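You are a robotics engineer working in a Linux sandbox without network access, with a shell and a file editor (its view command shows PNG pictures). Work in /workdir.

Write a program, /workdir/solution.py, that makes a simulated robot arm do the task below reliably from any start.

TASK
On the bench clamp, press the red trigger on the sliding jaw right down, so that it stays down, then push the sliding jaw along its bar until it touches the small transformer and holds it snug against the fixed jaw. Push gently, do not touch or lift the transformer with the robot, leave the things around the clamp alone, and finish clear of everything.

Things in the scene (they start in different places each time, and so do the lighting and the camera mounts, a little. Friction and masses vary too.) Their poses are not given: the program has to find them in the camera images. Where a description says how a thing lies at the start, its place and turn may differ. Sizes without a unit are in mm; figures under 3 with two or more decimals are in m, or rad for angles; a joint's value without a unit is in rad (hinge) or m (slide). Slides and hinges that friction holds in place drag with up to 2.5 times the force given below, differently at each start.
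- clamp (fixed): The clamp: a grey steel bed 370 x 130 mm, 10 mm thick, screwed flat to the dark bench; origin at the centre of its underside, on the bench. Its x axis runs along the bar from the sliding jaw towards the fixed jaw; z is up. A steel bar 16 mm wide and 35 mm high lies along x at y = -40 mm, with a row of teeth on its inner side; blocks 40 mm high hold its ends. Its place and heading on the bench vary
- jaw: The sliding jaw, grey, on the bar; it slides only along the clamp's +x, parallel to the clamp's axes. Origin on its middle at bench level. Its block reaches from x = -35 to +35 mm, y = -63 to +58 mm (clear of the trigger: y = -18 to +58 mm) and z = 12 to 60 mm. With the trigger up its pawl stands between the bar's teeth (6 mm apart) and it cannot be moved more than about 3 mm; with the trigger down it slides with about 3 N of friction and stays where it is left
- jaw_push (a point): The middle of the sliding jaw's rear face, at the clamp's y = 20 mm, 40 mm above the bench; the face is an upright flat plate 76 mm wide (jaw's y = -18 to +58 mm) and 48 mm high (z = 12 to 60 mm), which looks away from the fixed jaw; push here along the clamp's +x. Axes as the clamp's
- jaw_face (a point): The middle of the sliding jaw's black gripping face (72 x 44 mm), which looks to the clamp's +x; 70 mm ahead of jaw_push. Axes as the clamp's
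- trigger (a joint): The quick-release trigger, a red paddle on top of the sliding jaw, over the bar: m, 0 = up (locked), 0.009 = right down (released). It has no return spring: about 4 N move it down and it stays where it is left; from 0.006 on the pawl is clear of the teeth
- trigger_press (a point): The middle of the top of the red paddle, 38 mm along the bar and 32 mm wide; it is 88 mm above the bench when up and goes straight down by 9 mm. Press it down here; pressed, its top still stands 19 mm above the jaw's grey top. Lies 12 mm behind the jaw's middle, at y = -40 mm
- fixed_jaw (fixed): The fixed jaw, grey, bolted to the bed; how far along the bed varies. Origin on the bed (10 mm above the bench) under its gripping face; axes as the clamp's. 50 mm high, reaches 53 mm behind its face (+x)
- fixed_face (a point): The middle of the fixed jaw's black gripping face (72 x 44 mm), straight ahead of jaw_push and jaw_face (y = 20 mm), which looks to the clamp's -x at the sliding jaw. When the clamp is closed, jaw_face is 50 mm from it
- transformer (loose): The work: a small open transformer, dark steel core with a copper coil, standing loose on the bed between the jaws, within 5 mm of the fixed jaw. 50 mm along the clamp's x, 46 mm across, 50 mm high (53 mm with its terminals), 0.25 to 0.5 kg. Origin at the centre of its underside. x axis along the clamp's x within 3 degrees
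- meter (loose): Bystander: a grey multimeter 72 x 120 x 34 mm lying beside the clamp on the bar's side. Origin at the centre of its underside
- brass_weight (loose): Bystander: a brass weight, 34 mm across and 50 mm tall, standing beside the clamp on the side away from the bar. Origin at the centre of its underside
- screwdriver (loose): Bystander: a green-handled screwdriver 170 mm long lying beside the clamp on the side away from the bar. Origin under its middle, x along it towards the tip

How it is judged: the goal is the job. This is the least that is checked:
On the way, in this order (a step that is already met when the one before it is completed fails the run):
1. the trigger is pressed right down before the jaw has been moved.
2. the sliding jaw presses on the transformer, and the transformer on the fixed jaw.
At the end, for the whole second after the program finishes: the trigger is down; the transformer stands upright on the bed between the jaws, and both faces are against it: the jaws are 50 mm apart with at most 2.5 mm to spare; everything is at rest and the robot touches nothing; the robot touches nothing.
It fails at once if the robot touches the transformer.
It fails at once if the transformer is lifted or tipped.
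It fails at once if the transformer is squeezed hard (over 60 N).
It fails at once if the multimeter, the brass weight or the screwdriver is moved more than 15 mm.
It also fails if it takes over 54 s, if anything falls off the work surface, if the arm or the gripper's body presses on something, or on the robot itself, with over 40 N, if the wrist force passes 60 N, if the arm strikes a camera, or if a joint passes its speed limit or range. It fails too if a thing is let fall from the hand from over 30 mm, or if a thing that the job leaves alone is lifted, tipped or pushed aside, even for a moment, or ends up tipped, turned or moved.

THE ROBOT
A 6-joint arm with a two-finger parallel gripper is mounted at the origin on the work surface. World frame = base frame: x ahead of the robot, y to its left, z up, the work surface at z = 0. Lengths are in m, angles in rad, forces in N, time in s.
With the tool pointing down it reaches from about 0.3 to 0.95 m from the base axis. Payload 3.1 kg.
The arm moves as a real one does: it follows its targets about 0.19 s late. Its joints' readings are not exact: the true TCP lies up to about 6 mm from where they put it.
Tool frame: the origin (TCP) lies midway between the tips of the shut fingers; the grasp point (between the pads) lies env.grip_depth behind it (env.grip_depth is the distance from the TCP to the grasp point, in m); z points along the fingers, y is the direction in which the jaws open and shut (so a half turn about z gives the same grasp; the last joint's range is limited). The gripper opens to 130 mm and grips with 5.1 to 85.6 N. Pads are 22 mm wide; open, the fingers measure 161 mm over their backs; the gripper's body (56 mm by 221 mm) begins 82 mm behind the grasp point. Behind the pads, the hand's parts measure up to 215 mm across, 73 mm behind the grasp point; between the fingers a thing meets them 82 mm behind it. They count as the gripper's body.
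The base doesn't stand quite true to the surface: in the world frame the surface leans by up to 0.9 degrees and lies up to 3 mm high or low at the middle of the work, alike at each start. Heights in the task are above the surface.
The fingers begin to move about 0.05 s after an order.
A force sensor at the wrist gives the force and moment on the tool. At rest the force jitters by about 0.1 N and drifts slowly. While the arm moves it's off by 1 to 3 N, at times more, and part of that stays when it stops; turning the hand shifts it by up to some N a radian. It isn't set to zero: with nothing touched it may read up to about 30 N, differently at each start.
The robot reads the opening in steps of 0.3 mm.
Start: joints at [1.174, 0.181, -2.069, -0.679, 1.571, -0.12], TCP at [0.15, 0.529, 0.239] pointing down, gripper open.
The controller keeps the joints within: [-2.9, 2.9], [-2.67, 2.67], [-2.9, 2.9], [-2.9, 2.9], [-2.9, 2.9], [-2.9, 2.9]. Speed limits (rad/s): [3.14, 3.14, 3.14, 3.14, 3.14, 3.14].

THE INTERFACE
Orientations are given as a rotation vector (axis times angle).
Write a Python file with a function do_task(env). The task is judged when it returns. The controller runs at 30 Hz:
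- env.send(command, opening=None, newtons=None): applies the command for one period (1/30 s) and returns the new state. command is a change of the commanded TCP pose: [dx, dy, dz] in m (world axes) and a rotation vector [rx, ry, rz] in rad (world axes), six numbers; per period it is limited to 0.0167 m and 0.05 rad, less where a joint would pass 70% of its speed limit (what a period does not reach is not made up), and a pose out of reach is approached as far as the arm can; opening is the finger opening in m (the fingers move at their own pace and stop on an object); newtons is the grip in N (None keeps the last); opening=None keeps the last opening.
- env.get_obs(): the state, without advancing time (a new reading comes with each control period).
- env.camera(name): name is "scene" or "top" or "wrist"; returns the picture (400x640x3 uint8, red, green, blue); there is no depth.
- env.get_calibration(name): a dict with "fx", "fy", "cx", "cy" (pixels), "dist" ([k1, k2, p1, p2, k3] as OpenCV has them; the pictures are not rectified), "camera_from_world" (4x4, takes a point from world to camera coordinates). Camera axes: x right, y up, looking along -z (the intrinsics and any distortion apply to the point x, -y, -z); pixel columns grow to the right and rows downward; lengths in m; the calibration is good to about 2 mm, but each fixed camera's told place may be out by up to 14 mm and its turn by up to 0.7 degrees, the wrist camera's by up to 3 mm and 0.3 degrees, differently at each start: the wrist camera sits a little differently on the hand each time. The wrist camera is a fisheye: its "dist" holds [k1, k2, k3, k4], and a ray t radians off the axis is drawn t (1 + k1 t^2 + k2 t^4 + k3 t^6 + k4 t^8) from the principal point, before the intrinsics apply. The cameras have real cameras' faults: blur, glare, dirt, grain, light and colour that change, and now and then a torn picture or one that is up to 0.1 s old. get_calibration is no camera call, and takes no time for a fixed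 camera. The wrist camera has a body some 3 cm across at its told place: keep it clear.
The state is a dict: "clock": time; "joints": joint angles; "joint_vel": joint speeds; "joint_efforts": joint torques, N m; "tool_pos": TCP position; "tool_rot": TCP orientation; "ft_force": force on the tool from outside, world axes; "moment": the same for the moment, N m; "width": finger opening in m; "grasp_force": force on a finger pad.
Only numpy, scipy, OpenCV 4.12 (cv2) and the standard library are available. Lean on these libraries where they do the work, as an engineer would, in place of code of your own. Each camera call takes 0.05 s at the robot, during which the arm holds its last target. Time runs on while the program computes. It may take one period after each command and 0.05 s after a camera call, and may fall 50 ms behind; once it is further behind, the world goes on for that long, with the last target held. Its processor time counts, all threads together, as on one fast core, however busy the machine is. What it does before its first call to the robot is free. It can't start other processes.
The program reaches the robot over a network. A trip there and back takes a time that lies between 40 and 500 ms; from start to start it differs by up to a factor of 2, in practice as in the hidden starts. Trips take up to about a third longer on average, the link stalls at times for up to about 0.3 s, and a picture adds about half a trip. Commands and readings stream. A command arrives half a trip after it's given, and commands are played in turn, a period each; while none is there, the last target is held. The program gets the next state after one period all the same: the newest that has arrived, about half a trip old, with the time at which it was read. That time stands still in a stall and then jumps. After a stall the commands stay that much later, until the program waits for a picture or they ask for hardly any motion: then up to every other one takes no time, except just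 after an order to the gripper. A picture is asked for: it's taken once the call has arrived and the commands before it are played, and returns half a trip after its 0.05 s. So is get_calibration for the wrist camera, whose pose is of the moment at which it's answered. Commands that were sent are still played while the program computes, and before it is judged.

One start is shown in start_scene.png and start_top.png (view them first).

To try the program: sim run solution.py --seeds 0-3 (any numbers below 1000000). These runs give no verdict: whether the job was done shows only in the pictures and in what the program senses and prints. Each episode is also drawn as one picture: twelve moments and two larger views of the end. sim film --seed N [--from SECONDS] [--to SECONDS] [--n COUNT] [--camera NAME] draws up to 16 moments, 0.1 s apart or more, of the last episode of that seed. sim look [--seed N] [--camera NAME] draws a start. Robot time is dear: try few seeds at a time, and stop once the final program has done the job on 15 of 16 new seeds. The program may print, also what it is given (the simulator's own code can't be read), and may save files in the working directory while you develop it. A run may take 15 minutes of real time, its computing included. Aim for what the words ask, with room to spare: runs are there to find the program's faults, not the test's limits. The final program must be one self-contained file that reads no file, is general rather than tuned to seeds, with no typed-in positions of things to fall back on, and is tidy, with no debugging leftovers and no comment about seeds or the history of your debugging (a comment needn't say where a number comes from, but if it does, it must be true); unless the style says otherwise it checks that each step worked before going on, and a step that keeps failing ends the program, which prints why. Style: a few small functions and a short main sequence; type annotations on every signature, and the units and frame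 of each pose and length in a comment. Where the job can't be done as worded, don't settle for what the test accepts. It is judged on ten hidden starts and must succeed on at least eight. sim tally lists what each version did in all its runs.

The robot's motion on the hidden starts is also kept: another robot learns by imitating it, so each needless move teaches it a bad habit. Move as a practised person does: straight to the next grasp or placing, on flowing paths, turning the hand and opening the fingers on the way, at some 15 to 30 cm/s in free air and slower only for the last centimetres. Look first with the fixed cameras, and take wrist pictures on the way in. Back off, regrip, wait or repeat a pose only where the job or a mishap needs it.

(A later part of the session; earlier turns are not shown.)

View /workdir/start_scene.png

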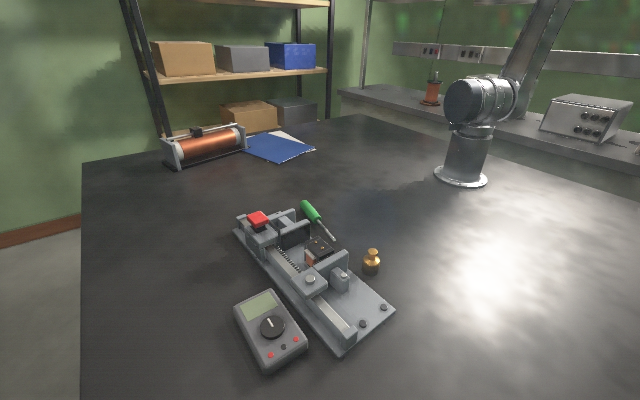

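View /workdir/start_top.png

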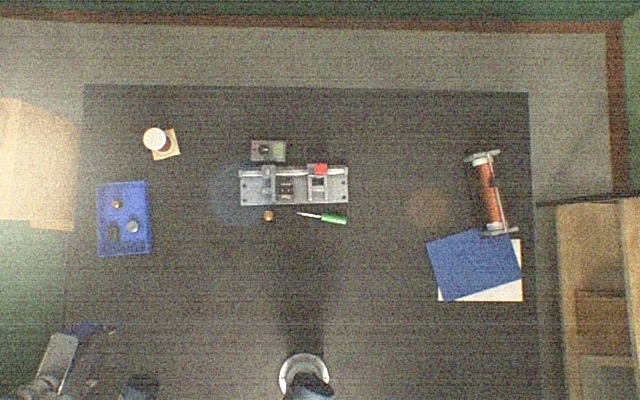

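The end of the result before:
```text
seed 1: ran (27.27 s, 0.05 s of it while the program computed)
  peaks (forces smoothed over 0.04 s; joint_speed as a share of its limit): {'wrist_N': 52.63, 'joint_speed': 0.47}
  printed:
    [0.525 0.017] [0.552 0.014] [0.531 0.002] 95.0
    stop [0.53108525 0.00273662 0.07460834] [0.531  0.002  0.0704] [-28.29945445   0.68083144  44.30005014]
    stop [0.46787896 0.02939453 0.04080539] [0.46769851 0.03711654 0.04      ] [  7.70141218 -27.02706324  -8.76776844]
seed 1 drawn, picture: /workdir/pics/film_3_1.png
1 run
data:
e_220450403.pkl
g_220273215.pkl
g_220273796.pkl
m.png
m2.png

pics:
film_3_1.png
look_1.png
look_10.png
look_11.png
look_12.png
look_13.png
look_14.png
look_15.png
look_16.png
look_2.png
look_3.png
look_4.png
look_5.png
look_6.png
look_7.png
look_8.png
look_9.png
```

```bash
cd /workdir; python3 -c "
import pickle,cv2,numpy as np
np.set_printoptions(precision=1,suppress=True,linewidth=200)
log,views=pickle.load(open('data/e_220450403.pkl','rb'))
ims=[v[1][...,::-1] for v in views[2:]]
ims+= [ims[0]*0]*(12-len(ims))
cv2.imwrite('data/m.png',np.vstack([np.hstack(ims[i*3:i*3+3]) for i in range(4)]))
f0=None
for i,(p,o,t) in enumerate(log):
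    if t=='move': f0=o['ft_force']; continue
    print(i,t,round(o['clock'],3),p*1000,(o['tool_pos']-p)*1000,o['ft_force']-f0,o['width'])
"
```

View /workdir/data/m.png

View /workdir/pics/film_3_1.png

```text
270 press 10.025 [531.    2.  109.6] [-0.6  0.9  1. ] [-0.5  0.1 -0.1] 0.0006
271 press 10.05 [531.    2.  109.2] [-0.6  0.9  1.4] [-0.4  0.4  0.2] 0.0006
272 press 10.092 [531.    2.  108.8] [-0.6  0.9  1.8] [-0.3  0.3  0.1] 0.0006
273 press 10.125 [531.    2.  108.4] [-0.6  0.9  2.1] [-0.5  0.3  0.3] 0.0006
274 press 10.158 [531.   2. 108.] [-0.5  0.9  2.5] [-0.3 -0.1  0.2] 0.0006
275 press 10.192 [531.    2.  107.6] [-0.4  0.9  2.8] [-0.2  0.4  0.2] 0.0006
276 press 10.225 [531.    2.  107.2] [-0.3  0.9  3. ] [-0.2 -0.  -0. ] 0.0006
277 press 10.258 [531.    2.  106.8] [-0.1  0.8  3.2] [-0.1  0.1  0. ] 0.0006
278 press 10.292 [531.    2.  106.4] [0.  0.8 3.4] [ 0.2 -0.1 -0.1] 0.0006
279 press 10.325 [531.   2. 106.] [0.2 0.8 3.5] [-0.1 -0.1  0.2] 0.0006
280 press 10.358 [531.    2.  105.6] [0.4 0.8 3.7] [-0.2  0.1 -0. ] 0.0006
281 press 10.392 [531.    2.  105.2] [0.5 0.7 3.8] [-0.3  0.  -0.2] 0.0006
282 press 10.425 [531.    2.  104.8] [0.7 0.7 3.9] [-0.2  0.1  0.2] 0.0006
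283 press 10.458 [531.    2.  104.4] [0.9 0.7 4.1] [-0.1  0.2  0.1] 0.0006
284 press 10.492 [531.   2. 104.] [1.  0.7 4.1] [0.1 0.1 0.2] 0.0006
285 press 10.525 [531.    2.  103.6] [0.9 0.7 4.1] [-0.3  0.   0. ] 0.0006
286 press 10.558 [531.    2.  103.2] [0.7 0.7 3.9] [-0.3 -0.1 -0.5] 0.0006
287 press 10.592 [531.    2.  102.8] [0.5 0.7 3.8] [-0.   0.1 -0.4] 0.0006
288 press 10.625 [531.    2.  102.4] [0.3 0.8 3.7] [ 0.3 -0.1 -0.7] 0.0006
289 press 10.658 [531.   2. 102.] [0.2 0.8 3.6] [-0.3  0.1  0. ] 0.0006
290 press 10.692 [531.    2.  101.6] [0.1 0.8 3.6] [-0.3 -0.3 -0.2] 0.0006
291 press 10.717 [531.    2.  101.2] [0.  0.8 3.6] [-0.4 -0.2 -0.1] 0.0006
292 press 10.758 [531.    2.  100.8] [-0.1  0.8  3.5] [-0.5  0.  -0.4] 0.0006
293 press 10.792 [531.    2.  100.4] [-0.2  0.8  3.4] [-0.1  0.1  0.1] 0.0006
294 press 10.825 [531.   2. 100.] [-0.2  0.8  3.4] [-0.4  0.4 -0.1] 0.0006
295 press 10.858 [531.    2.   99.6] [-0.3  0.8  3.4] [0.  0.4 0.1] 0.0006
296 press 10.892 [531.    2.   99.2] [-0.3  0.8  3.3] [-0.   0.3 -0.2] 0.0006
297 press 10.925 [531.    2.   98.8] [-0.4  0.8  3.3] [ 0.  -0.  -0.1] 0.0006
298 press 10.958 [531.    2.   98.4] [-0.4  0.8  3.3] [0.  0.4 0.2] 0.0006
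299 press 10.992 [531.   2.  98.] [-0.4  0.9  3.3] [ 0.2 -0.1 -0.2] 0.0006
300 press 11.025 [531.    2.   97.6] [-0.4  0.9  3.3] [-0.1  0.2 -0.1] 0.0006
301 press 11.058 [531.    2.   97.2] [-0.5  0.9  3.3] [-0.4  0.2 -0. ] 0.0006
302 press 11.092 [531.    2.   96.8] [-0.5  0.9  3.3] [-0.3 -0.1 -0.1] 0.0006
303 press 11.125 [531.    2.   96.4] [-0.5  0.9  3.2] [ 0.   0.2 -0.4] 0.0006
304 press 11.158 [531.   2.  96.] [-0.5  0.9  3.2] [-0.   0.  -0.5] 0.0006
305 press 11.192 [531.    2.   95.6] [-0.5  0.9  3.2] [-0.3  0.2  0.1] 0.0006
306 press 11.225 [531.    2.   95.2] [-0.5  0.9  3.2] [-0.3 -0.1 -0.1] 0.0006
307 press 11.258 [531.    2.   94.8] [-0.5  0.9  3.2] [-0. -0.  0.] 0.0006
308 press 11.292 [531.    2.   94.4] [-0.5  0.9  3.2] [-0.  -0.2 -0.1] 0.0006
309 press 11.325 [531.   2.  94.] [-0.5  0.9  3.2] [-0.   0.1 -0.1] 0.0006
310 press 11.358 [531.    2.   93.6] [-0.5  0.9  3.2] [0.1 0.1 0. ] 0.0006
311 press 11.392 [531.    2.   93.2] [-0.5  0.9  3.2] [ 0.3 -0.1 -0.3] 0.0006
312 press 11.425 [531.    2.   92.8] [-0.5  0.9  3.2] [ 0.1  0.  -0.3] 0.0006
313 press 11.458 [531.    2.   92.4] [-0.5  0.8  3.2] [-0.1 -0.1  0. ] 0.0006
314 press 11.483 [531.   2.  92.] [-0.5  0.8  3.3] [-0.  -0.2 -0. ] 0.0006
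315 press 11.525 [531.    2.   91.6] [-0.5  0.8  3.2] [-0.1 -0.2 -0.3] 0.0006
316 press 11.558 [531.    2.   91.2] [-0.5  0.8  3.2] [-0.1 -0.1 -0.1] 0.0006
317 press 11.592 [531.    2.   90.8] [-0.5  0.8  3.2] [-0.4 -0.1 -0.1] 0.0006
318 press 11.625 [531.    2.   90.4] [-0.5  0.8  3.2] [-0.3 -0.2 -0.3] 0.0006
319 press 11.658 [531.   2.  90.] [-0.5  0.8  3.2] [-0.2 -0.3 -0. ] 0.0006
320 press 11.692 [531.    2.   89.6] [-0.5  0.8  3.2] [-0.4 -0.1 -0.5] 0.0006
321 press 11.725 [531.    2.   89.2] [-0.5  0.8  3.2] [-0.3 -0.3 -0.1] 0.0006
322 press 11.758 [531.    2.   88.8] [-0.5  0.8  3.2] [ 0.1  0.  -0.2] 0.0006
323 press 11.792 [531.    2.   88.4] [-0.5  0.8  3.2] [-0.2 -0.  -0.3] 0.0006
324 press 11.825 [531.   2.  88.] [-0.5  0.8  3.2] [-0.2 -0.1 -0.2] 0.0006
325 press 11.858 [531.    2.   87.6] [-0.5  0.8  3.2] [-0.4 -0.2  0.1] 0.0006
326 press 11.892 [531.    2.   87.2] [-0.5  0.8  3.2] [-0.1  0.   0. ] 0.0006
327 press 11.925 [531.    2.   86.8] [-0.5  0.8  3.2] [-0.1 -0.2  0.1] 0.0006
328 press 11.958 [531.    2.   86.4] [-0.5  0.8  3.2] [ 0.  -0.2  0.2] 0.0006
329 press 11.992 [531.   2.  86.] [-0.5  0.8  3.2] [ 0.2 -0.6  0. ] 0.0006
330 press 12.025 [531.    2.   85.6] [-0.5  0.8  3.2] [ 0.2 -0.4 -0.1] 0.0006
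331 press 12.058 [531.    2.   85.2] [-0.5  0.8  3.2] [-0.1 -0.   0.2] 0.0006
332 press 12.092 [531.    2.   84.8] [-0.5  0.8  3.2] [ 0.1 -0.2 -0.1] 0.0006
333 press 12.125 [531.    2.   84.4] [-0.5  0.8  3.2] [ 0.2 -0.2 -0.3] 0.0006
334 press 12.158 [531.   2.  84.] [-0.5  0.8  3.2] [ 0.1  0.1 -0.1] 0.0006
335 press 12.192 [531.    2.   83.6] [-0.5  0.8  3.2] [-0.3  0.2  0.1] 0.0006
336 press 12.225 [531.    2.   83.2] [-0.5  0.8  3.2] [-0.3  0.2  0.4] 0.0006
337 press 12.258 [531.    2.   82.8] [-0.5  0.8  3.2] [-0.3  0.4  0.1] 0.0006
338 press 12.292 [531.    2.   82.4] [-0.6  0.8  3.2] [-0.1  0.1  0.3] 0.0006
339 press 12.325 [531.   2.  82.] [-0.6  0.8  3.2] [ 0.1 -0.1 -0. ] 0.0006
340 press 12.358 [531.    2.   81.6] [-0.5  0.8  3.2] [-0.1  0.1 -0. ] 0.0006
341 press 12.392 [531.    2.   81.2] [-0.5  0.8  3.2] [ 0.1 -0.3 -0.1] 0.0006
342 press 12.425 [531.    2.   80.8] [-0.5  0.8  3.2] [-1.7  0.   3.4] 0.0006
343 press 12.458 [531.    2.   80.4] [-0.4  0.8  3.6] [-5.4  0.5  8.5] 0.0006
344 press 12.483 [531.   2.  80.] [-0.4  0.8  3.8] [-5.4  0.7  8.2] 0.0006
345 press 12.525 [531.    2.   79.6] [-0.4  0.8  3.7] [-5.   0.5  8.1] 0.0006
346 press 12.558 [531.    2.   79.2] [-0.4  0.7  3.8] [-4.7  0.5  7.9] 0.0006
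347 press 12.592 [531.    2.   78.8] [-0.4  0.7  3.8] [-4.7  1.1  7.9] 0.0006
348 press 12.625 [531.    2.   78.4] [-0.4  0.7  3.8] [-4.9  0.7  7.9] 0.0006
349 press 12.658 [531.   2.  78.] [-0.4  0.7  3.8] [-5.3  0.5  8. ] 0.0006
350 press 12.692 [531.    2.   77.6] [-0.4  0.7  3.8] [-5.2  0.7  8.2] 0.0006
351 press 12.725 [531.    2.   77.2] [-0.4  0.7  3.8] [-5.2  0.2  7.8] 0.0006
352 press 12.758 [531.    2.   76.8] [-0.4  0.7  3.8] [-5.4  0.4  8.1] 0.0006
353 press 12.792 [531.    2.   76.4] [-0.4  0.7  3.8] [-5.3  0.3  7.7] 0.0006
354 press 12.825 [531.   2.  76.] [-0.4  0.7  3.8] [-5.1  0.4  7.7] 0.0006
355 press 12.858 [531.    2.   75.6] [-0.4  0.7  3.8] [-5.1  0.3  7.6] 0.0006
356 press 12.892 [531.    2.   75.2] [-0.4  0.7  3.8] [-4.6  0.2  7.4] 0.0006
357 press 12.925 [531.    2.   74.8] [-0.4  0.7  3.8] [-4.6  0.1  7.8] 0.0006
358 press 12.958 [531.    2.   74.4] [-0.4  0.7  3.8] [-4.7  0.3  7.8] 0.0006
359 press 12.992 [531.   2.  74.] [-0.4  0.7  3.8] [-4.5 -0.1  7.7] 0.0006
360 press 13.025 [531.    2.   73.6] [-0.4  0.7  3.8] [-5.2  0.1  7.9] 0.0006
361 press 13.058 [531.    2.   73.2] [-0.4  0.7  3.8] [-5.1  0.1  7.7] 0.0006
362 press 13.092 [531.    2.   72.8] [-0.4  0.7  3.8] [-4.8  0.6  7.4] 0.0006
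363 press 13.125 [531.    2.   72.4] [-0.4  0.7  3.8] [-4.7  0.4  7.9] 0.0006
364 press 13.158 [531.   2.  72.] [-0.4  0.7  3.8] [-5.4 -0.1  7.7] 0.0006
365 press 13.192 [531.    2.   71.6] [-0.4  0.7  3.8] [-5.2  0.1  7.5] 0.0006
366 press 13.225 [531.    2.   71.2] [-0.4  0.7  3.8] [-4.9 -0.   7.6] 0.0006
367 press 13.258 [531.    2.   70.8] [-0.3  0.7  4.1] [-10.    0.9  15.6] 0.0006
368 press 13.292 [531.    2.   70.4] [-0.2  0.7  4.4] [-13.7   1.2  21.9] 0.0006
369 press 13.325 [531.    2.   70.4] [-0.2  0.7  4.4] [-16.2   1.1  26. ] 0.0006
370 press 13.358 [531.    2.   70.4] [-0.1  0.7  4.3] [-18.9   0.7  30.4] 0.0006
371 press 13.392 [531.    2.   70.4] [-0.1  0.7  4.3] [-21.7   0.9  34.4] 0.0006
372 press 13.425 [531.    2.   70.4] [-0.   0.7  4.3] [-23.8   0.7  37.9] 0.0006
373 press 13.458 [531.    2.   70.4] [0.  0.7 4.2] [-25.3   0.8  40.6] 0.0006
374 press 13.492 [531.    2.   70.4] [0.  0.7 4.2] [-26.5   0.8  42. ] 0.0006
375 press 13.525 [531.    2.   70.4] [0.1 0.7 4.2] [-27.1   0.8  42.8] 0.0006
376 press 13.558 [531.    2.   70.4] [0.1 0.7 4.2] [-27.5   0.9  43.6] 0.0006
377 press 13.592 [531.    2.   70.4] [0.1 0.7 4.2] [-27.6   0.6  44.1] 0.0006
378 press 13.625 [531.    2.   70.4] [0.1 0.7 4.2] [-27.7   0.9  44.2] 0.0006
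379 press 13.658 [531.    2.   70.4] [0.1 0.7 4.2] [-28.1   0.8  44.3] 0.0006
380 press 13.692 [531.    2.   70.4] [0.1 0.7 4.2] [-28.1   0.8  44.4] 0.0006
381 press 13.725 [531.    2.   70.4] [0.1 0.7 4.2] [-28.2   0.9  44.3] 0.0006
382 press 13.758 [531.    2.   70.4] [0.1 0.7 4.2] [-28.4   0.8  44.6] 0.0006
383 press 13.792 [531.    2.   70.4] [0.1 0.7 4.2] [-28.1   1.   44.3] 0.0006
384 press 13.825 [531.    2.   70.4] [0.1 0.7 4.2] [-28.4   0.9  44.3] 0.0006
385 press 13.858 [531.    2.   70.4] [0.1 0.7 4.2] [-28.3   1.   44.3] 0.0006
386 press 13.892 [531.    2.   70.4] [0.1 0.7 4.2] [-28.1   0.8  44.3] 0.0006
387 press 13.925 [531.    2.   70.4] [0.1 0.7 4.2] [-28.3   1.   44.3] 0.0006
388 press 13.958 [531.    2.   70.4] [0.1 0.7 4.2] [-28.5   0.8  44.4] 0.0006
467 push 16.967 [475.5 -52.5  40. ] [-0.4  0.3  0.6] [ 0.  -0.1  0.1] 0.0006
468 push 17.0 [475.5 -52.   40. ] [-0.4 -0.2  0.6] [-0.   0.1  0.3] 0.0006
469 push 17.033 [475.5 -51.5  40. ] [-0.4 -0.7  0.6] [ 0.1 -0.2  0.2] 0.0006
470 push 17.067 [475.4 -51.   40. ] [-0.4 -1.2  0.6] [-0.2 -0.1 -0.1] 0.0006
471 push 17.1 [475.4 -50.5  40. ] [-0.3 -1.7  0.6] [-0.1  0.1  0.1] 0.0006
472 push 17.133 [475.3 -50.1  40. ] [-0.4 -2.1  0.5] [-0.3  0.   0.2] 0.0006
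473 push 17.167 [475.3 -49.6  40. ] [-0.4 -2.6  0.5] [-0.2 -0.4  0.1] 0.0006
474 push 17.2 [475.2 -49.1  40. ] [-0.3 -2.9  0.6] [ 0.1 -0.  -0.1] 0.0006
475 push 17.233 [475.2 -48.6  40. ] [-0.3 -3.1  0.5] [ 0.1 -0.1  0.1] 0.0006
476 push 17.267 [475.2 -48.1  40. ] [-0.3 -3.2  0.5] [ 0.  -0.4 -0.2] 0.0006
477 push 17.3 [475.1 -47.6  40. ] [-0.4 -3.2  0.5] [-0.  -0.2 -0.2] 0.0006
478 push 17.333 [475.1 -47.1  40. ] [-0.3 -3.2  0.5] [-0.1 -0.3 -0.7] 0.0006
479 push 17.367 [475.  -46.6  40. ] [-0.3 -3.2  0.5] [ 0.5 -0.5 -0.7] 0.0006
480 push 17.4 [475.  -46.1  40. ] [-0.3 -3.1  0.5] [ 0.2 -0.4 -0.3] 0.0006
481 push 17.433 [474.9 -45.6  40. ] [-0.3 -3.   0.5] [ 0.1 -0.2 -0.1] 0.0006
482 push 17.467 [474.9 -45.1  40. ] [-0.3 -3.   0.5] [ 0.4 -0.1 -0.1] 0.0006
483 push 17.5 [474.8 -44.6  40. ] [-0.3 -2.9  0.5] [ 0.4 -0.1 -0.4] 0.0006
484 push 17.533 [474.8 -44.1  40. ] [-0.3 -2.8  0.4] [ 0.5 -0.  -0.2] 0.0006
485 push 17.567 [474.8 -43.6  40. ] [-0.3 -2.8  0.4] [ 0.  -0.  -0.1] 0.0006
486 push 17.6 [474.7 -43.1  40. ] [-0.3 -2.7  0.4] [ 0.2 -0.1  0.1] 0.0006
487 push 17.633 [474.7 -42.6  40. ] [-0.3 -2.7  0.4] [ 0.1 -0.1 -0.2] 0.0006
488 push 17.667 [474.6 -42.1  40. ] [-0.3 -2.6  0.4] [-0.  -0.1 -0.2] 0.0006
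489 push 17.7 [474.6 -41.6  40. ] [-0.3 -2.6  0.4] [ 0.3  0.4 -0.5] 0.0006
490 push 17.733 [474.5 -41.1  40. ] [-0.3 -2.6  0.4] [ 0.3  0.3 -0.1] 0.0006
491 push 17.767 [474.5 -40.6  40. ] [-0.3 -2.5  0.4] [-0.2  0.  -0.1] 0.0006
492 push 17.792 [474.5 -40.1  40. ] [-0.3 -2.6  0.4] [ 0.3  0.2 -0.1] 0.0006
493 push 17.833 [474.4 -39.6  40. ] [-0.3 -2.5  0.3] [0.1 0.4 0. ] 0.0006
494 push 17.867 [474.4 -39.1  40. ] [-0.3 -2.5  0.3] [0.7 0.1 0.2] 0.0006
495 push 17.9 [474.3 -38.6  40. ] [-0.3 -2.5  0.3] [ 0.4  0.2 -0.2] 0.0006
496 push 17.925 [474.3 -38.1  40. ] [-0.3 -2.6  0.3] [ 0.2 -0.  -0.1] 0.0006
497 push 17.967 [474.2 -37.6  40. ] [-0.3 -2.5  0.3] [ 0.3  0.1 -0.2] 0.0006
498 push 18.0 [474.2 -37.1  40. ] [-0.3 -2.7  0.3] [ 0.2 -2.7 -0.8] 0.0006
499 push 18.033 [474.1 -36.6  40. ] [-0.3 -2.9  0.3] [ 0.1 -3.2 -0.9] 0.0006
500 push 18.067 [474.1 -36.1  40. ] [-0.3 -2.9  0.3] [ 0.5 -2.4 -0.6] 0.0006
501 push 18.1 [474.1 -35.6  40. ] [-0.3 -3.   0.3] [ 0.9 -2.9 -1. ] 0.0006
502 push 18.133 [474.  -35.1  40. ] [-0.3 -3.   0.3] [ 0.6 -2.8 -1.1] 0.0006
503 push 18.167 [474.  -34.6  40. ] [-0.3 -3.   0.3] [ 0.6 -3.  -0.9] 0.0006
504 push 18.2 [473.9 -34.1  40. ] [-0.3 -3.   0.3] [ 1.2 -3.  -0.9] 0.0006
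505 push 18.233 [473.9 -33.6  40. ] [-0.3 -3.   0.3] [ 0.8 -3.1 -1. ] 0.0006
506 push 18.267 [473.8 -33.1  40. ] [-0.3 -2.9  0.3] [ 1.3 -3.  -1.3] 0.0006
507 push 18.3 [473.8 -32.6  40. ] [-0.3 -2.9  0.3] [ 1.4 -2.7 -1.4] 0.0006
508 push 18.333 [473.8 -32.1  40. ] [-0.3 -2.9  0.3] [ 1.6 -3.  -1.5] 0.0006
509 push 18.367 [473.7 -31.6  40. ] [-0.3 -2.8  0.3] [ 1.5 -3.  -1.2] 0.0006
510 push 18.4 [473.7 -31.1  40. ] [-0.3 -2.8  0.3] [ 1.8 -3.  -1.5] 0.0006
511 push 18.433 [473.6 -30.6  40. ] [-0.3 -2.8  0.3] [ 1.3 -2.9 -1.6] 0.0006
512 push 18.467 [473.6 -30.1  40. ] [-0.3 -2.7  0.3] [ 1.5 -3.  -1.2] 0.0006
513 push 18.5 [473.5 -29.6  40. ] [-0.2 -2.7  0.3] [ 1.3 -2.7 -1.3] 0.0006
514 push 18.533 [473.5 -29.1  40. ] [-0.2 -2.7  0.3] [ 1.6 -2.7 -1.1] 0.0006
515 push 18.558 [473.5 -28.6  40. ] [-0.2 -2.8  0.3] [ 1.7 -3.1 -1.9] 0.0006
516 push 18.6 [473.4 -28.1  40. ] [-0.2 -2.7  0.2] [ 1.9 -2.7 -1.9] 0.0006
517 push 18.633 [473.4 -27.6  40. ] [-0.2 -2.6  0.2] [ 2.4 -2.6 -1.8] 0.0006
518 push 18.667 [473.3 -27.1  40. ] [-0.2 -2.6  0.2] [ 2.3 -3.  -1.6] 0.0006
519 push 18.7 [473.3 -26.6  40. ] [-0.2 -2.6  0.2] [ 2.4 -2.8 -1.3] 0.0006
520 push 18.733 [473.2 -26.1  40. ] [-0.2 -2.5  0.2] [ 2.4 -3.4 -1.6] 0.0006
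521 push 18.767 [473.2 -25.6  40. ] [-0.2 -2.5  0.2] [ 2.4 -2.4 -1.3] 0.0006
522 push 18.8 [473.1 -25.1  40. ] [-0.2 -2.5  0.2] [ 2.5 -2.8 -1.5] 0.0006
523 push 18.833 [473.1 -24.6  40. ] [-0.2 -2.5  0.2] [ 2.2 -2.6 -1.2] 0.0006
524 push 18.867 [473.1 -24.1  40. ] [-0.2 -2.5  0.2] [ 2.4 -3.  -1. ] 0.0006
525 push 18.9 [473.  -23.7  40. ] [-0.3 -2.5  0.3] [ 2.3 -3.1 -1. ] 0.0006
526 push 18.933 [473.  -23.2  40. ] [-0.3 -2.5  0.3] [ 2.2 -3.1 -1.1] 0.0006
527 push 18.967 [472.9 -22.7  40. ] [-0.3 -2.5  0.3] [ 2.2 -3.  -1.6] 0.0006
528 push 19.0 [472.9 -22.2  40. ] [-0.4 -2.5  0.3] [ 2.1 -2.8 -1.8] 0.0006
529 push 19.033 [472.8 -21.7  40. ] [-0.4 -2.5  0.3] [ 1.8 -3.1 -1.5] 0.0006
530 push 19.067 [472.8 -21.2  40. ] [-0.4 -2.5  0.3] [ 1.9 -3.1 -1.9] 0.0006
531 push 19.1 [472.8 -20.7  40. ] [-0.4 -2.5  0.4] [ 2.  -2.6 -2. ] 0.0006
532 push 19.133 [472.7 -20.2  40. ] [-0.4 -2.5  0.4] [ 2.  -3.1 -1.9] 0.0006
533 push 19.167 [472.7 -19.7  40. ] [-0.4 -2.5  0.4] [ 1.6 -3.3 -1.7] 0.0006
534 push 19.2 [472.6 -19.2  40. ] [-0.4 -2.5  0.4] [ 1.7 -2.9 -1.7] 0.0006
535 push 19.233 [472.6 -18.7  40. ] [-0.4 -2.5  0.4] [ 2.2 -3.1 -2. ] 0.0006
536 push 19.267 [472.5 -18.2  40. ] [-0.4 -2.5  0.4] [ 2.  -3.1 -2.1] 0.0006
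537 push 19.3 [472.5 -17.7  40. ] [-0.4 -2.5  0.4] [ 1.9 -2.9 -2.3] 0.0006
538 push 19.333 [472.4 -17.2  40. ] [-0.4 -2.5  0.4] [ 1.8 -3.  -1.9] 0.0006
539 push 19.367 [472.4 -16.7  40. ] [-0.4 -2.5  0.4] [ 2.  -3.1 -2.2] 0.0006
540 push 19.4 [472.4 -16.2  40. ] [-0.4 -2.5  0.4] [ 2.2 -3.1 -2.3] 0.0006
541 push 19.433 [472.3 -15.7  40. ] [-0.4 -2.5  0.4] [ 1.7 -2.9 -2.1] 0.0006
542 push 19.467 [472.3 -15.2  40. ] [-0.4 -2.5  0.4] [ 1.5 -3.3 -2.2] 0.0006
543 push 19.5 [472.2 -14.7  40. ] [-0.4 -2.5  0.4] [ 1.5 -2.8 -2. ] 0.0006
544 push 19.533 [472.2 -14.2  40. ] [-0.4 -2.5  0.4] [ 1.7 -3.2 -2.3] 0.0006
545 push 19.567 [472.1 -13.7  40. ] [-0.4 -2.5  0.4] [ 1.5 -3.  -2.2] 0.0006
546 push 19.6 [472.1 -13.2  40. ] [-0.4 -2.5  0.4] [ 1.4 -2.9 -1.9] 0.0006
547 push 19.633 [472.1 -12.7  40. ] [-0.4 -2.5  0.4] [ 1.2 -2.9 -2.3] 0.0006
548 push 19.667 [472.  -12.2  40. ] [-0.4 -2.5  0.4] [ 0.8 -2.8 -2.2] 0.0006
549 push 19.7 [472.  -11.7  40. ] [-0.4 -2.5  0.4] [ 0.9 -3.2 -2. ] 0.0006
550 push 19.733 [471.9 -11.2  40. ] [-0.4 -2.5  0.4] [ 1.  -3.  -2.3] 0.0006
551 push 19.767 [471.9 -10.7  40. ] [-0.4 -2.5  0.4] [ 1.3 -3.2 -2.7] 0.0006
552 push 19.8 [471.8 -10.2  40. ] [-0.4 -2.5  0.4] [ 1.6 -3.3 -2.3] 0.0006
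553 push 19.833 [471.8  -9.7  40. ] [-0.4 -2.5  0.4] [ 1.4 -3.  -2.6] 0.0006
554 push 19.867 [471.8  -9.2  40. ] [-0.4 -2.5  0.4] [ 1.4 -3.  -2.6] 0.0006
555 push 19.9 [471.7  -8.7  40. ] [-0.4 -2.5  0.4] [ 1.1 -2.8 -2.7] 0.0006
556 push 19.933 [471.7  -8.2  40. ] [-0.4 -2.5  0.4] [ 1.1 -3.  -2.3] 0.0006
557 push 19.967 [471.6  -7.7  40. ] [-0.4 -2.5  0.5] [ 1.3 -2.5 -2.3] 0.0006
558 push 20.0 [471.6  -7.2  40. ] [-0.4 -2.5  0.5] [ 1.1 -2.7 -2.5] 0.0006
559 push 20.033 [471.5  -6.7  40. ] [-0.4 -2.5  0.5] [ 0.9 -2.9 -2.3] 0.0006
560 push 20.067 [471.5  -6.2  40. ] [-0.4 -2.5  0.5] [ 0.5 -3.  -2.2] 0.0006
561 push 20.1 [471.4  -5.7  40. ] [-0.4 -2.5  0.5] [ 0.9 -2.6 -3. ] 0.0006
562 push 20.133 [471.4  -5.2  40. ] [-0.3 -2.5  0.5] [ 0.8 -2.7 -2.3] 0.0006
563 push 20.167 [471.4  -4.7  40. ] [-0.3 -2.5  0.5] [ 1.  -2.6 -2.5] 0.0006
564 push 20.2 [471.3  -4.2  40. ] [-0.3 -2.5  0.5] [ 1.  -2.4 -1.9] 0.0006
565 push 20.233 [471.3  -3.7  40. ] [-0.3 -2.5  0.5] [ 1.1 -2.3 -2.5] 0.0006
566 push 20.267 [471.2  -3.2  40. ] [-0.3 -2.5  0.5] [ 1.3 -2.5 -2.8] 0.0006
567 push 20.3 [471.2  -2.7  40. ] [-0.3 -2.5  0.5] [ 0.9 -2.8 -3. ] 0.0006
568 push 20.333 [471.1  -2.2  40. ] [-0.3 -2.5  0.5] [ 1.  -2.8 -2.8] 0.0006
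569 push 20.367 [471.1  -1.7  40. ] [-0.3 -2.5  0.5] [ 1.1 -2.9 -2.5] 0.0006
570 push 20.4 [471.1  -1.2  40. ] [-0.3 -2.5  0.5] [ 0.9 -2.9 -2.9] 0.0006
571 push 20.425 [471.   -0.7  40. ] [-0.3 -2.6  0.5] [ 1.8 -2.4 -3.2] 0.0006
572 push 20.467 [471.   -0.2  40. ] [-0.3 -2.5  0.5] [ 1.3 -3.1 -2.8] 0.0006
573 push 20.492 [470.9   0.3  40. ] [-0.3 -2.6  0.5] [ 1.3 -2.8 -2.6] 0.0006
574 push 20.533 [470.9   0.8  40. ] [-0.3 -2.5  0.5] [ 1.4 -2.8 -2.4] 0.0006
575 push 20.567 [470.8   1.3  40. ] [-0.3 -2.5  0.5] [ 1.2 -3.2 -2.3] 0.0006
576 push 20.6 [470.8   1.8  40. ] [-0.3 -2.5  0.5] [ 0.9 -3.  -2.5] 0.0006
577 push 20.633 [470.7   2.2  40. ] [-0.3 -2.5  0.5] [ 1.3 -3.3 -2.5] 0.0006
578 push 20.667 [470.7   2.7  40. ] [-0.3 -2.5  0.5] [ 1.1 -3.1 -2.3] 0.0006
579 push 20.7 [470.7   3.2  40. ] [-0.3 -2.5  0.5] [ 1.4 -2.9 -1.8] 0.0006
580 push 20.733 [470.6   3.7  40. ] [-0.3 -2.5  0.5] [ 1.2 -3.  -2.2] 0.0006
581 push 20.767 [470.6   4.2  40. ] [-0.3 -2.5  0.5] [ 1.  -3.1 -2.1] 0.0006
582 push 20.8 [470.5   4.7  40. ] [-0.3 -2.5  0.5] [ 1.2 -3.3 -2.4] 0.0006
583 push 20.833 [470.5   5.2  40. ] [-0.3 -2.5  0.5] [ 1.2 -3.3 -2.4] 0.0006
584 push 20.867 [470.4   5.7  40. ] [-0.3 -2.5  0.5] [ 1.1 -3.3 -2.6] 0.0006
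585 push 20.892 [470.4   6.2  40. ] [-0.2 -2.6  0.5] [ 0.8 -3.3 -2.7] 0.0006
586 push 20.933 [470.4   6.7  40. ] [-0.3 -2.5  0.5] [ 1.2 -3.  -2.5] 0.0006
587 push 20.967 [470.3   7.2  40. ] [-0.3 -2.5  0.5] [ 1.3 -2.8 -2.4] 0.0006
588 push 21.0 [470.3   7.7  40. ] [-0.3 -2.5  0.6] [ 1.2 -2.6 -2.3] 0.0006
589 push 21.033 [470.2   8.2  40. ] [-0.3 -2.5  0.6] [ 1.  -2.7 -2.5] 0.0006
590 push 21.067 [470.2   8.7  40. ] [-0.2 -2.5  0.6] [ 1.1 -2.9 -2.2] 0.0006
591 push 21.1 [470.1   9.2  40. ] [-0.2 -2.5  0.6] [ 1.2 -3.  -2.4] 0.0006
592 push 21.133 [470.1   9.7  40. ] [-0.2 -2.5  0.6] [ 1.1 -2.7 -2.6] 0.0006
593 push 21.167 [470.1  10.2  40. ] [-0.2 -2.5  0.6] [ 1.5 -2.8 -2.9] 0.0006
594 push 21.2 [470.   10.7  40. ] [-0.2 -2.5  0.6] [ 1.4 -2.6 -2.7] 0.0006
595 push 21.233 [470.   11.2  40. ] [-0.2 -2.5  0.6] [ 1.1 -2.7 -2.7] 0.0006
596 push 21.267 [469.9  11.7  40. ] [-0.2 -2.5  0.6] [ 1.6 -2.6 -2.7] 0.0006
597 push 21.3 [469.9  12.2  40. ] [-0.2 -2.5  0.6] [ 1.3 -2.6 -2.2] 0.0006
598 push 21.333 [469.8  12.7  40. ] [-0.2 -2.5  0.6] [ 1.4 -2.5 -2.4] 0.0006
599 push 21.367 [469.8  13.2  40. ] [-0.2 -2.5  0.6] [ 1.4 -2.9 -2.2] 0.0006
600 push 21.4 [469.7  13.7  40. ] [-0.2 -2.5  0.6] [ 1.2 -2.8 -2.2] 0.0006
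601 push 21.433 [469.7  14.2  40. ] [-0.2 -2.5  0.6] [ 1.4 -2.7 -2.2] 0.0006
602 push 21.467 [469.7  14.7  40. ] [-0.2 -2.5  0.6] [ 1.1 -2.9 -2.2] 0.0006
603 push 21.492 [469.6  15.2  40. ] [-0.2 -2.6  0.6] [ 1.1 -2.7 -2.4] 0.0006
604 push 21.533 [469.6  15.7  40. ] [-0.2 -2.5  0.6] [ 1.1 -2.6 -1.9] 0.0006
605 push 21.567 [469.5  16.2  40. ] [-0.2 -2.5  0.6] [ 1.3 -3.1 -2.1] 0.0006
606 push 21.6 [469.5  16.7  40. ] [-0.2 -2.5  0.6] [ 1.3 -3.  -2.5] 0.0006
607 push 21.633 [469.4  17.2  40. ] [-0.2 -2.5  0.6] [ 1.7 -3.  -2. ] 0.0006
608 push 21.667 [469.4  17.7  40. ] [-0.2 -2.5  0.6] [ 1.3 -2.8 -1.9] 0.0006
609 push 21.7 [469.4  18.2  40. ] [-0.2 -2.5  0.6] [ 1.4 -2.9 -1.9] 0.0006
610 push 21.733 [469.3  18.7  40. ] [-0.2 -2.5  0.6] [ 1.6 -3.1 -1.6] 0.0006
611 push 21.767 [469.3  19.2  40. ] [-0.2 -2.5  0.6] [ 1.8 -2.8 -2.1] 0.0006
612 push 21.8 [469.2  19.7  40. ] [-0.2 -2.5  0.6] [ 1.8 -2.5 -1.8] 0.0006
613 push 21.833 [469.2  20.2  40. ] [-0.2 -2.5  0.6] [ 1.8 -2.6 -1.6] 0.0006
614 push 21.867 [469.1  20.7  40. ] [-0.2 -2.5  0.6] [ 1.4 -3.1 -1.6] 0.0006
615 push 21.9 [469.1  21.2  40. ] [-0.2 -2.5  0.6] [ 1.3 -2.8 -1.7] 0.0006
616 push 21.933 [469.   21.7  40. ] [-0.2 -2.5  0.6] [ 1.5 -2.7 -2.2] 0.0006
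617 push 21.967 [469.   22.2  40. ] [-0.2 -2.5  0.6] [ 1.4 -2.8 -2.3] 0.0006
618 push 22.0 [469.   22.7  40. ] [-0.2 -2.5  0.6] [ 1.6 -2.9 -2.1] 0.0006
619 push 22.033 [468.9  23.2  40. ] [-0.2 -2.5  0.6] [ 1.8 -2.6 -2.4] 0.0006
620 push 22.067 [468.9  23.7  40. ] [-0.2 -2.5  0.6] [ 2.4 -2.7 -1.9] 0.0006
621 push 22.1 [468.8  24.2  40. ] [-0.2 -2.5  0.6] [ 2.  -2.5 -1.8] 0.0006
622 push 22.133 [468.8  24.7  40. ] [-0.2 -2.5  0.6] [ 2.  -2.5 -2.1] 0.0006
623 push 22.167 [468.7  25.2  40. ] [-0.2 -2.5  0.6] [ 2.1 -2.5 -1.8] 0.0006
624 push 22.2 [468.7  25.7  40. ] [-0.2 -2.5  0.6] [ 1.9 -2.9 -1.5] 0.0006
625 push 22.233 [468.7  26.2  40. ] [-0.2 -2.5  0.6] [ 2.3 -2.8 -1.8] 0.0006
626 push 22.267 [468.6  26.7  40. ] [-0.2 -2.5  0.6] [ 2.5 -2.8 -1.8] 0.0006
627 push 22.3 [468.6  27.2  40. ] [-0.2 -2.5  0.6] [ 2.2 -2.7 -1.4] 0.0006
628 push 22.333 [468.5  27.7  40. ] [-0.2 -2.5  0.6] [ 2.  -2.7 -1.3] 0.0006
629 push 22.367 [468.5  28.2  40. ] [-0.2 -2.5  0.6] [ 1.8 -2.6 -1.5] 0.0006
630 push 22.4 [468.4  28.6  40. ] [-0.1 -2.6  0.6] [ 2.  -3.2 -1.8] 0.0006
631 push 22.433 [468.4  29.1  40. ] [-0.1 -2.6  0.6] [ 2.4 -3.5 -2.1] 0.0006
632 push 22.467 [468.4  29.6  40. ] [-0.1 -2.6  0.6] [ 2.4 -3.4 -1.8] 0.0006
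633 push 22.5 [468.3  30.1  40. ] [-0.1 -2.6  0.6] [ 2.3 -3.7 -1.9] 0.0006
634 push 22.533 [468.3  30.6  40. ] [-0.1 -2.6  0.6] [ 2.4 -3.3 -2. ] 0.0006
635 push 22.567 [468.2  31.1  40. ] [-0.1 -2.6  0.6] [ 2.5 -3.2 -2.1] 0.0006
636 push 22.6 [468.2  31.6  40. ] [-0.1 -2.6  0.6] [ 2.4 -3.  -1.7] 0.0006
637 push 22.633 [468.1  32.1  40. ] [-0.1 -2.9  0.6] [ 2.8 -6.6 -2.7] 0.0006
638 push 22.667 [468.1  32.6  40. ] [-0.1 -3.4  0.6] [ 3.6 -7.9 -3.1] 0.0006
639 push 22.7 [468.   33.1  40. ] [-0.  -3.9  0.6] [ 3.6 -9.5 -3.6] 0.0006
640 push 22.733 [468.   33.6  40. ] [-0.  -4.4  0.6] [  4.2 -10.9  -4.3] 0.0006
641 push 22.767 [468.   34.1  40. ] [ 0.  -4.8  0.6] [  4.6 -12.   -4.4] 0.0006
642 push 22.792 [467.9  34.6  40. ] [ 0.1 -5.3  0.7] [  4.9 -13.   -4.8] 0.0006
643 push 22.833 [467.9  35.1  40. ] [ 0.1 -5.8  0.7] [  5.2 -14.7  -5.2] 0.0006
644 push 22.867 [467.8  35.6  40. ] [ 0.1 -6.3  0.7] [  5.6 -16.   -5.6] 0.0006
645 push 22.9 [467.8  36.1  40. ] [ 0.2 -6.8  0.7] [  5.9 -17.2  -5.8] 0.0006
646 push 22.933 [467.7  36.6  40. ] [ 0.2 -7.3  0.7] [  6.3 -18.4  -6.2] 0.0006
647 push 22.967 [467.7  37.1  40. ] [ 0.2 -7.8  0.7] [  6.3 -19.7  -6.6] 0.0006
648 push 23.0 [467.7  37.1  40. ] [ 0.2 -7.8  0.7] [  6.5 -21.2  -7. ] 0.0006
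649 push 23.033 [467.7  37.1  40. ] [ 0.2 -7.7  0.8] [  6.8 -22.4  -7.7] 0.0006
650 push 23.067 [467.7  37.1  40. ] [ 0.2 -7.7  0.8] [  7.3 -23.4  -8. ] 0.0006
651 push 23.1 [467.7  37.1  40. ] [ 0.2 -7.7  0.8] [  7.4 -24.8  -8.4] 0.0006
652 push 23.133 [467.7  37.1  40. ] [ 0.2 -7.7  0.8] [  7.7 -25.7  -8.6] 0.0006
653 push 23.167 [467.7  37.1  40. ] [ 0.2 -7.7  0.8] [  8.  -26.3  -8.7] 0.0006
654 push 23.192 [467.7  37.1  40. ] [ 0.2 -7.7  0.8] [  8.  -26.4  -8.9] 0.0006
655 push 23.233 [467.7  37.1  40. ] [ 0.2 -7.7  0.8] [  8.1 -26.7  -8.8] 0.0006
656 push 23.267 [467.7  37.1  40. ] [ 0.2 -7.7  0.8] [  8.  -26.7  -8.9] 0.0006
657 push 23.3 [467.7  37.1  40. ] [ 0.2 -7.7  0.8] [  8.  -26.6  -9. ] 0.0006
658 push 23.333 [467.7  37.1  40. ] [ 0.2 -7.7  0.8] [  7.8 -26.8  -8.6] 0.0006
659 push 23.367 [467.7  37.1  40. ] [ 0.2 -7.7  0.8] [  8.  -27.   -8.8] 0.0006
660 push 23.4 [467.7  37.1  40. ] [ 0.2 -7.7  0.8] [  8.  -26.9  -8.9] 0.0006
661 push 23.433 [467.7  37.1  40. ] [ 0.2 -7.7  0.8] [  7.7 -26.8  -8.7] 0.0006
662 push 23.467 [467.7  37.1  40. ] [ 0.2 -7.7  0.8] [  7.8 -26.8  -8.6] 0.0006
663 push 23.5 [467.7  37.1  40. ] [ 0.2 -7.7  0.8] [  7.6 -26.7  -8.7] 0.0006
664 push 23.533 [467.7  37.1  40. ] [ 0.2 -7.7  0.8] [  7.8 -26.9  -8.8] 0.0006
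665 push 23.567 [467.7  37.1  40. ] [ 0.2 -7.7  0.8] [  7.7 -26.8  -8.9] 0.0006
666 push 23.6 [467.7  37.1  40. ] [ 0.2 -7.7  0.8] [  7.9 -26.9  -8.7] 0.0006
667 push 23.633 [467.7  37.1  40. ] [ 0.2 -7.7  0.8] [  7.7 -26.9  -8.9] 0.0006
```

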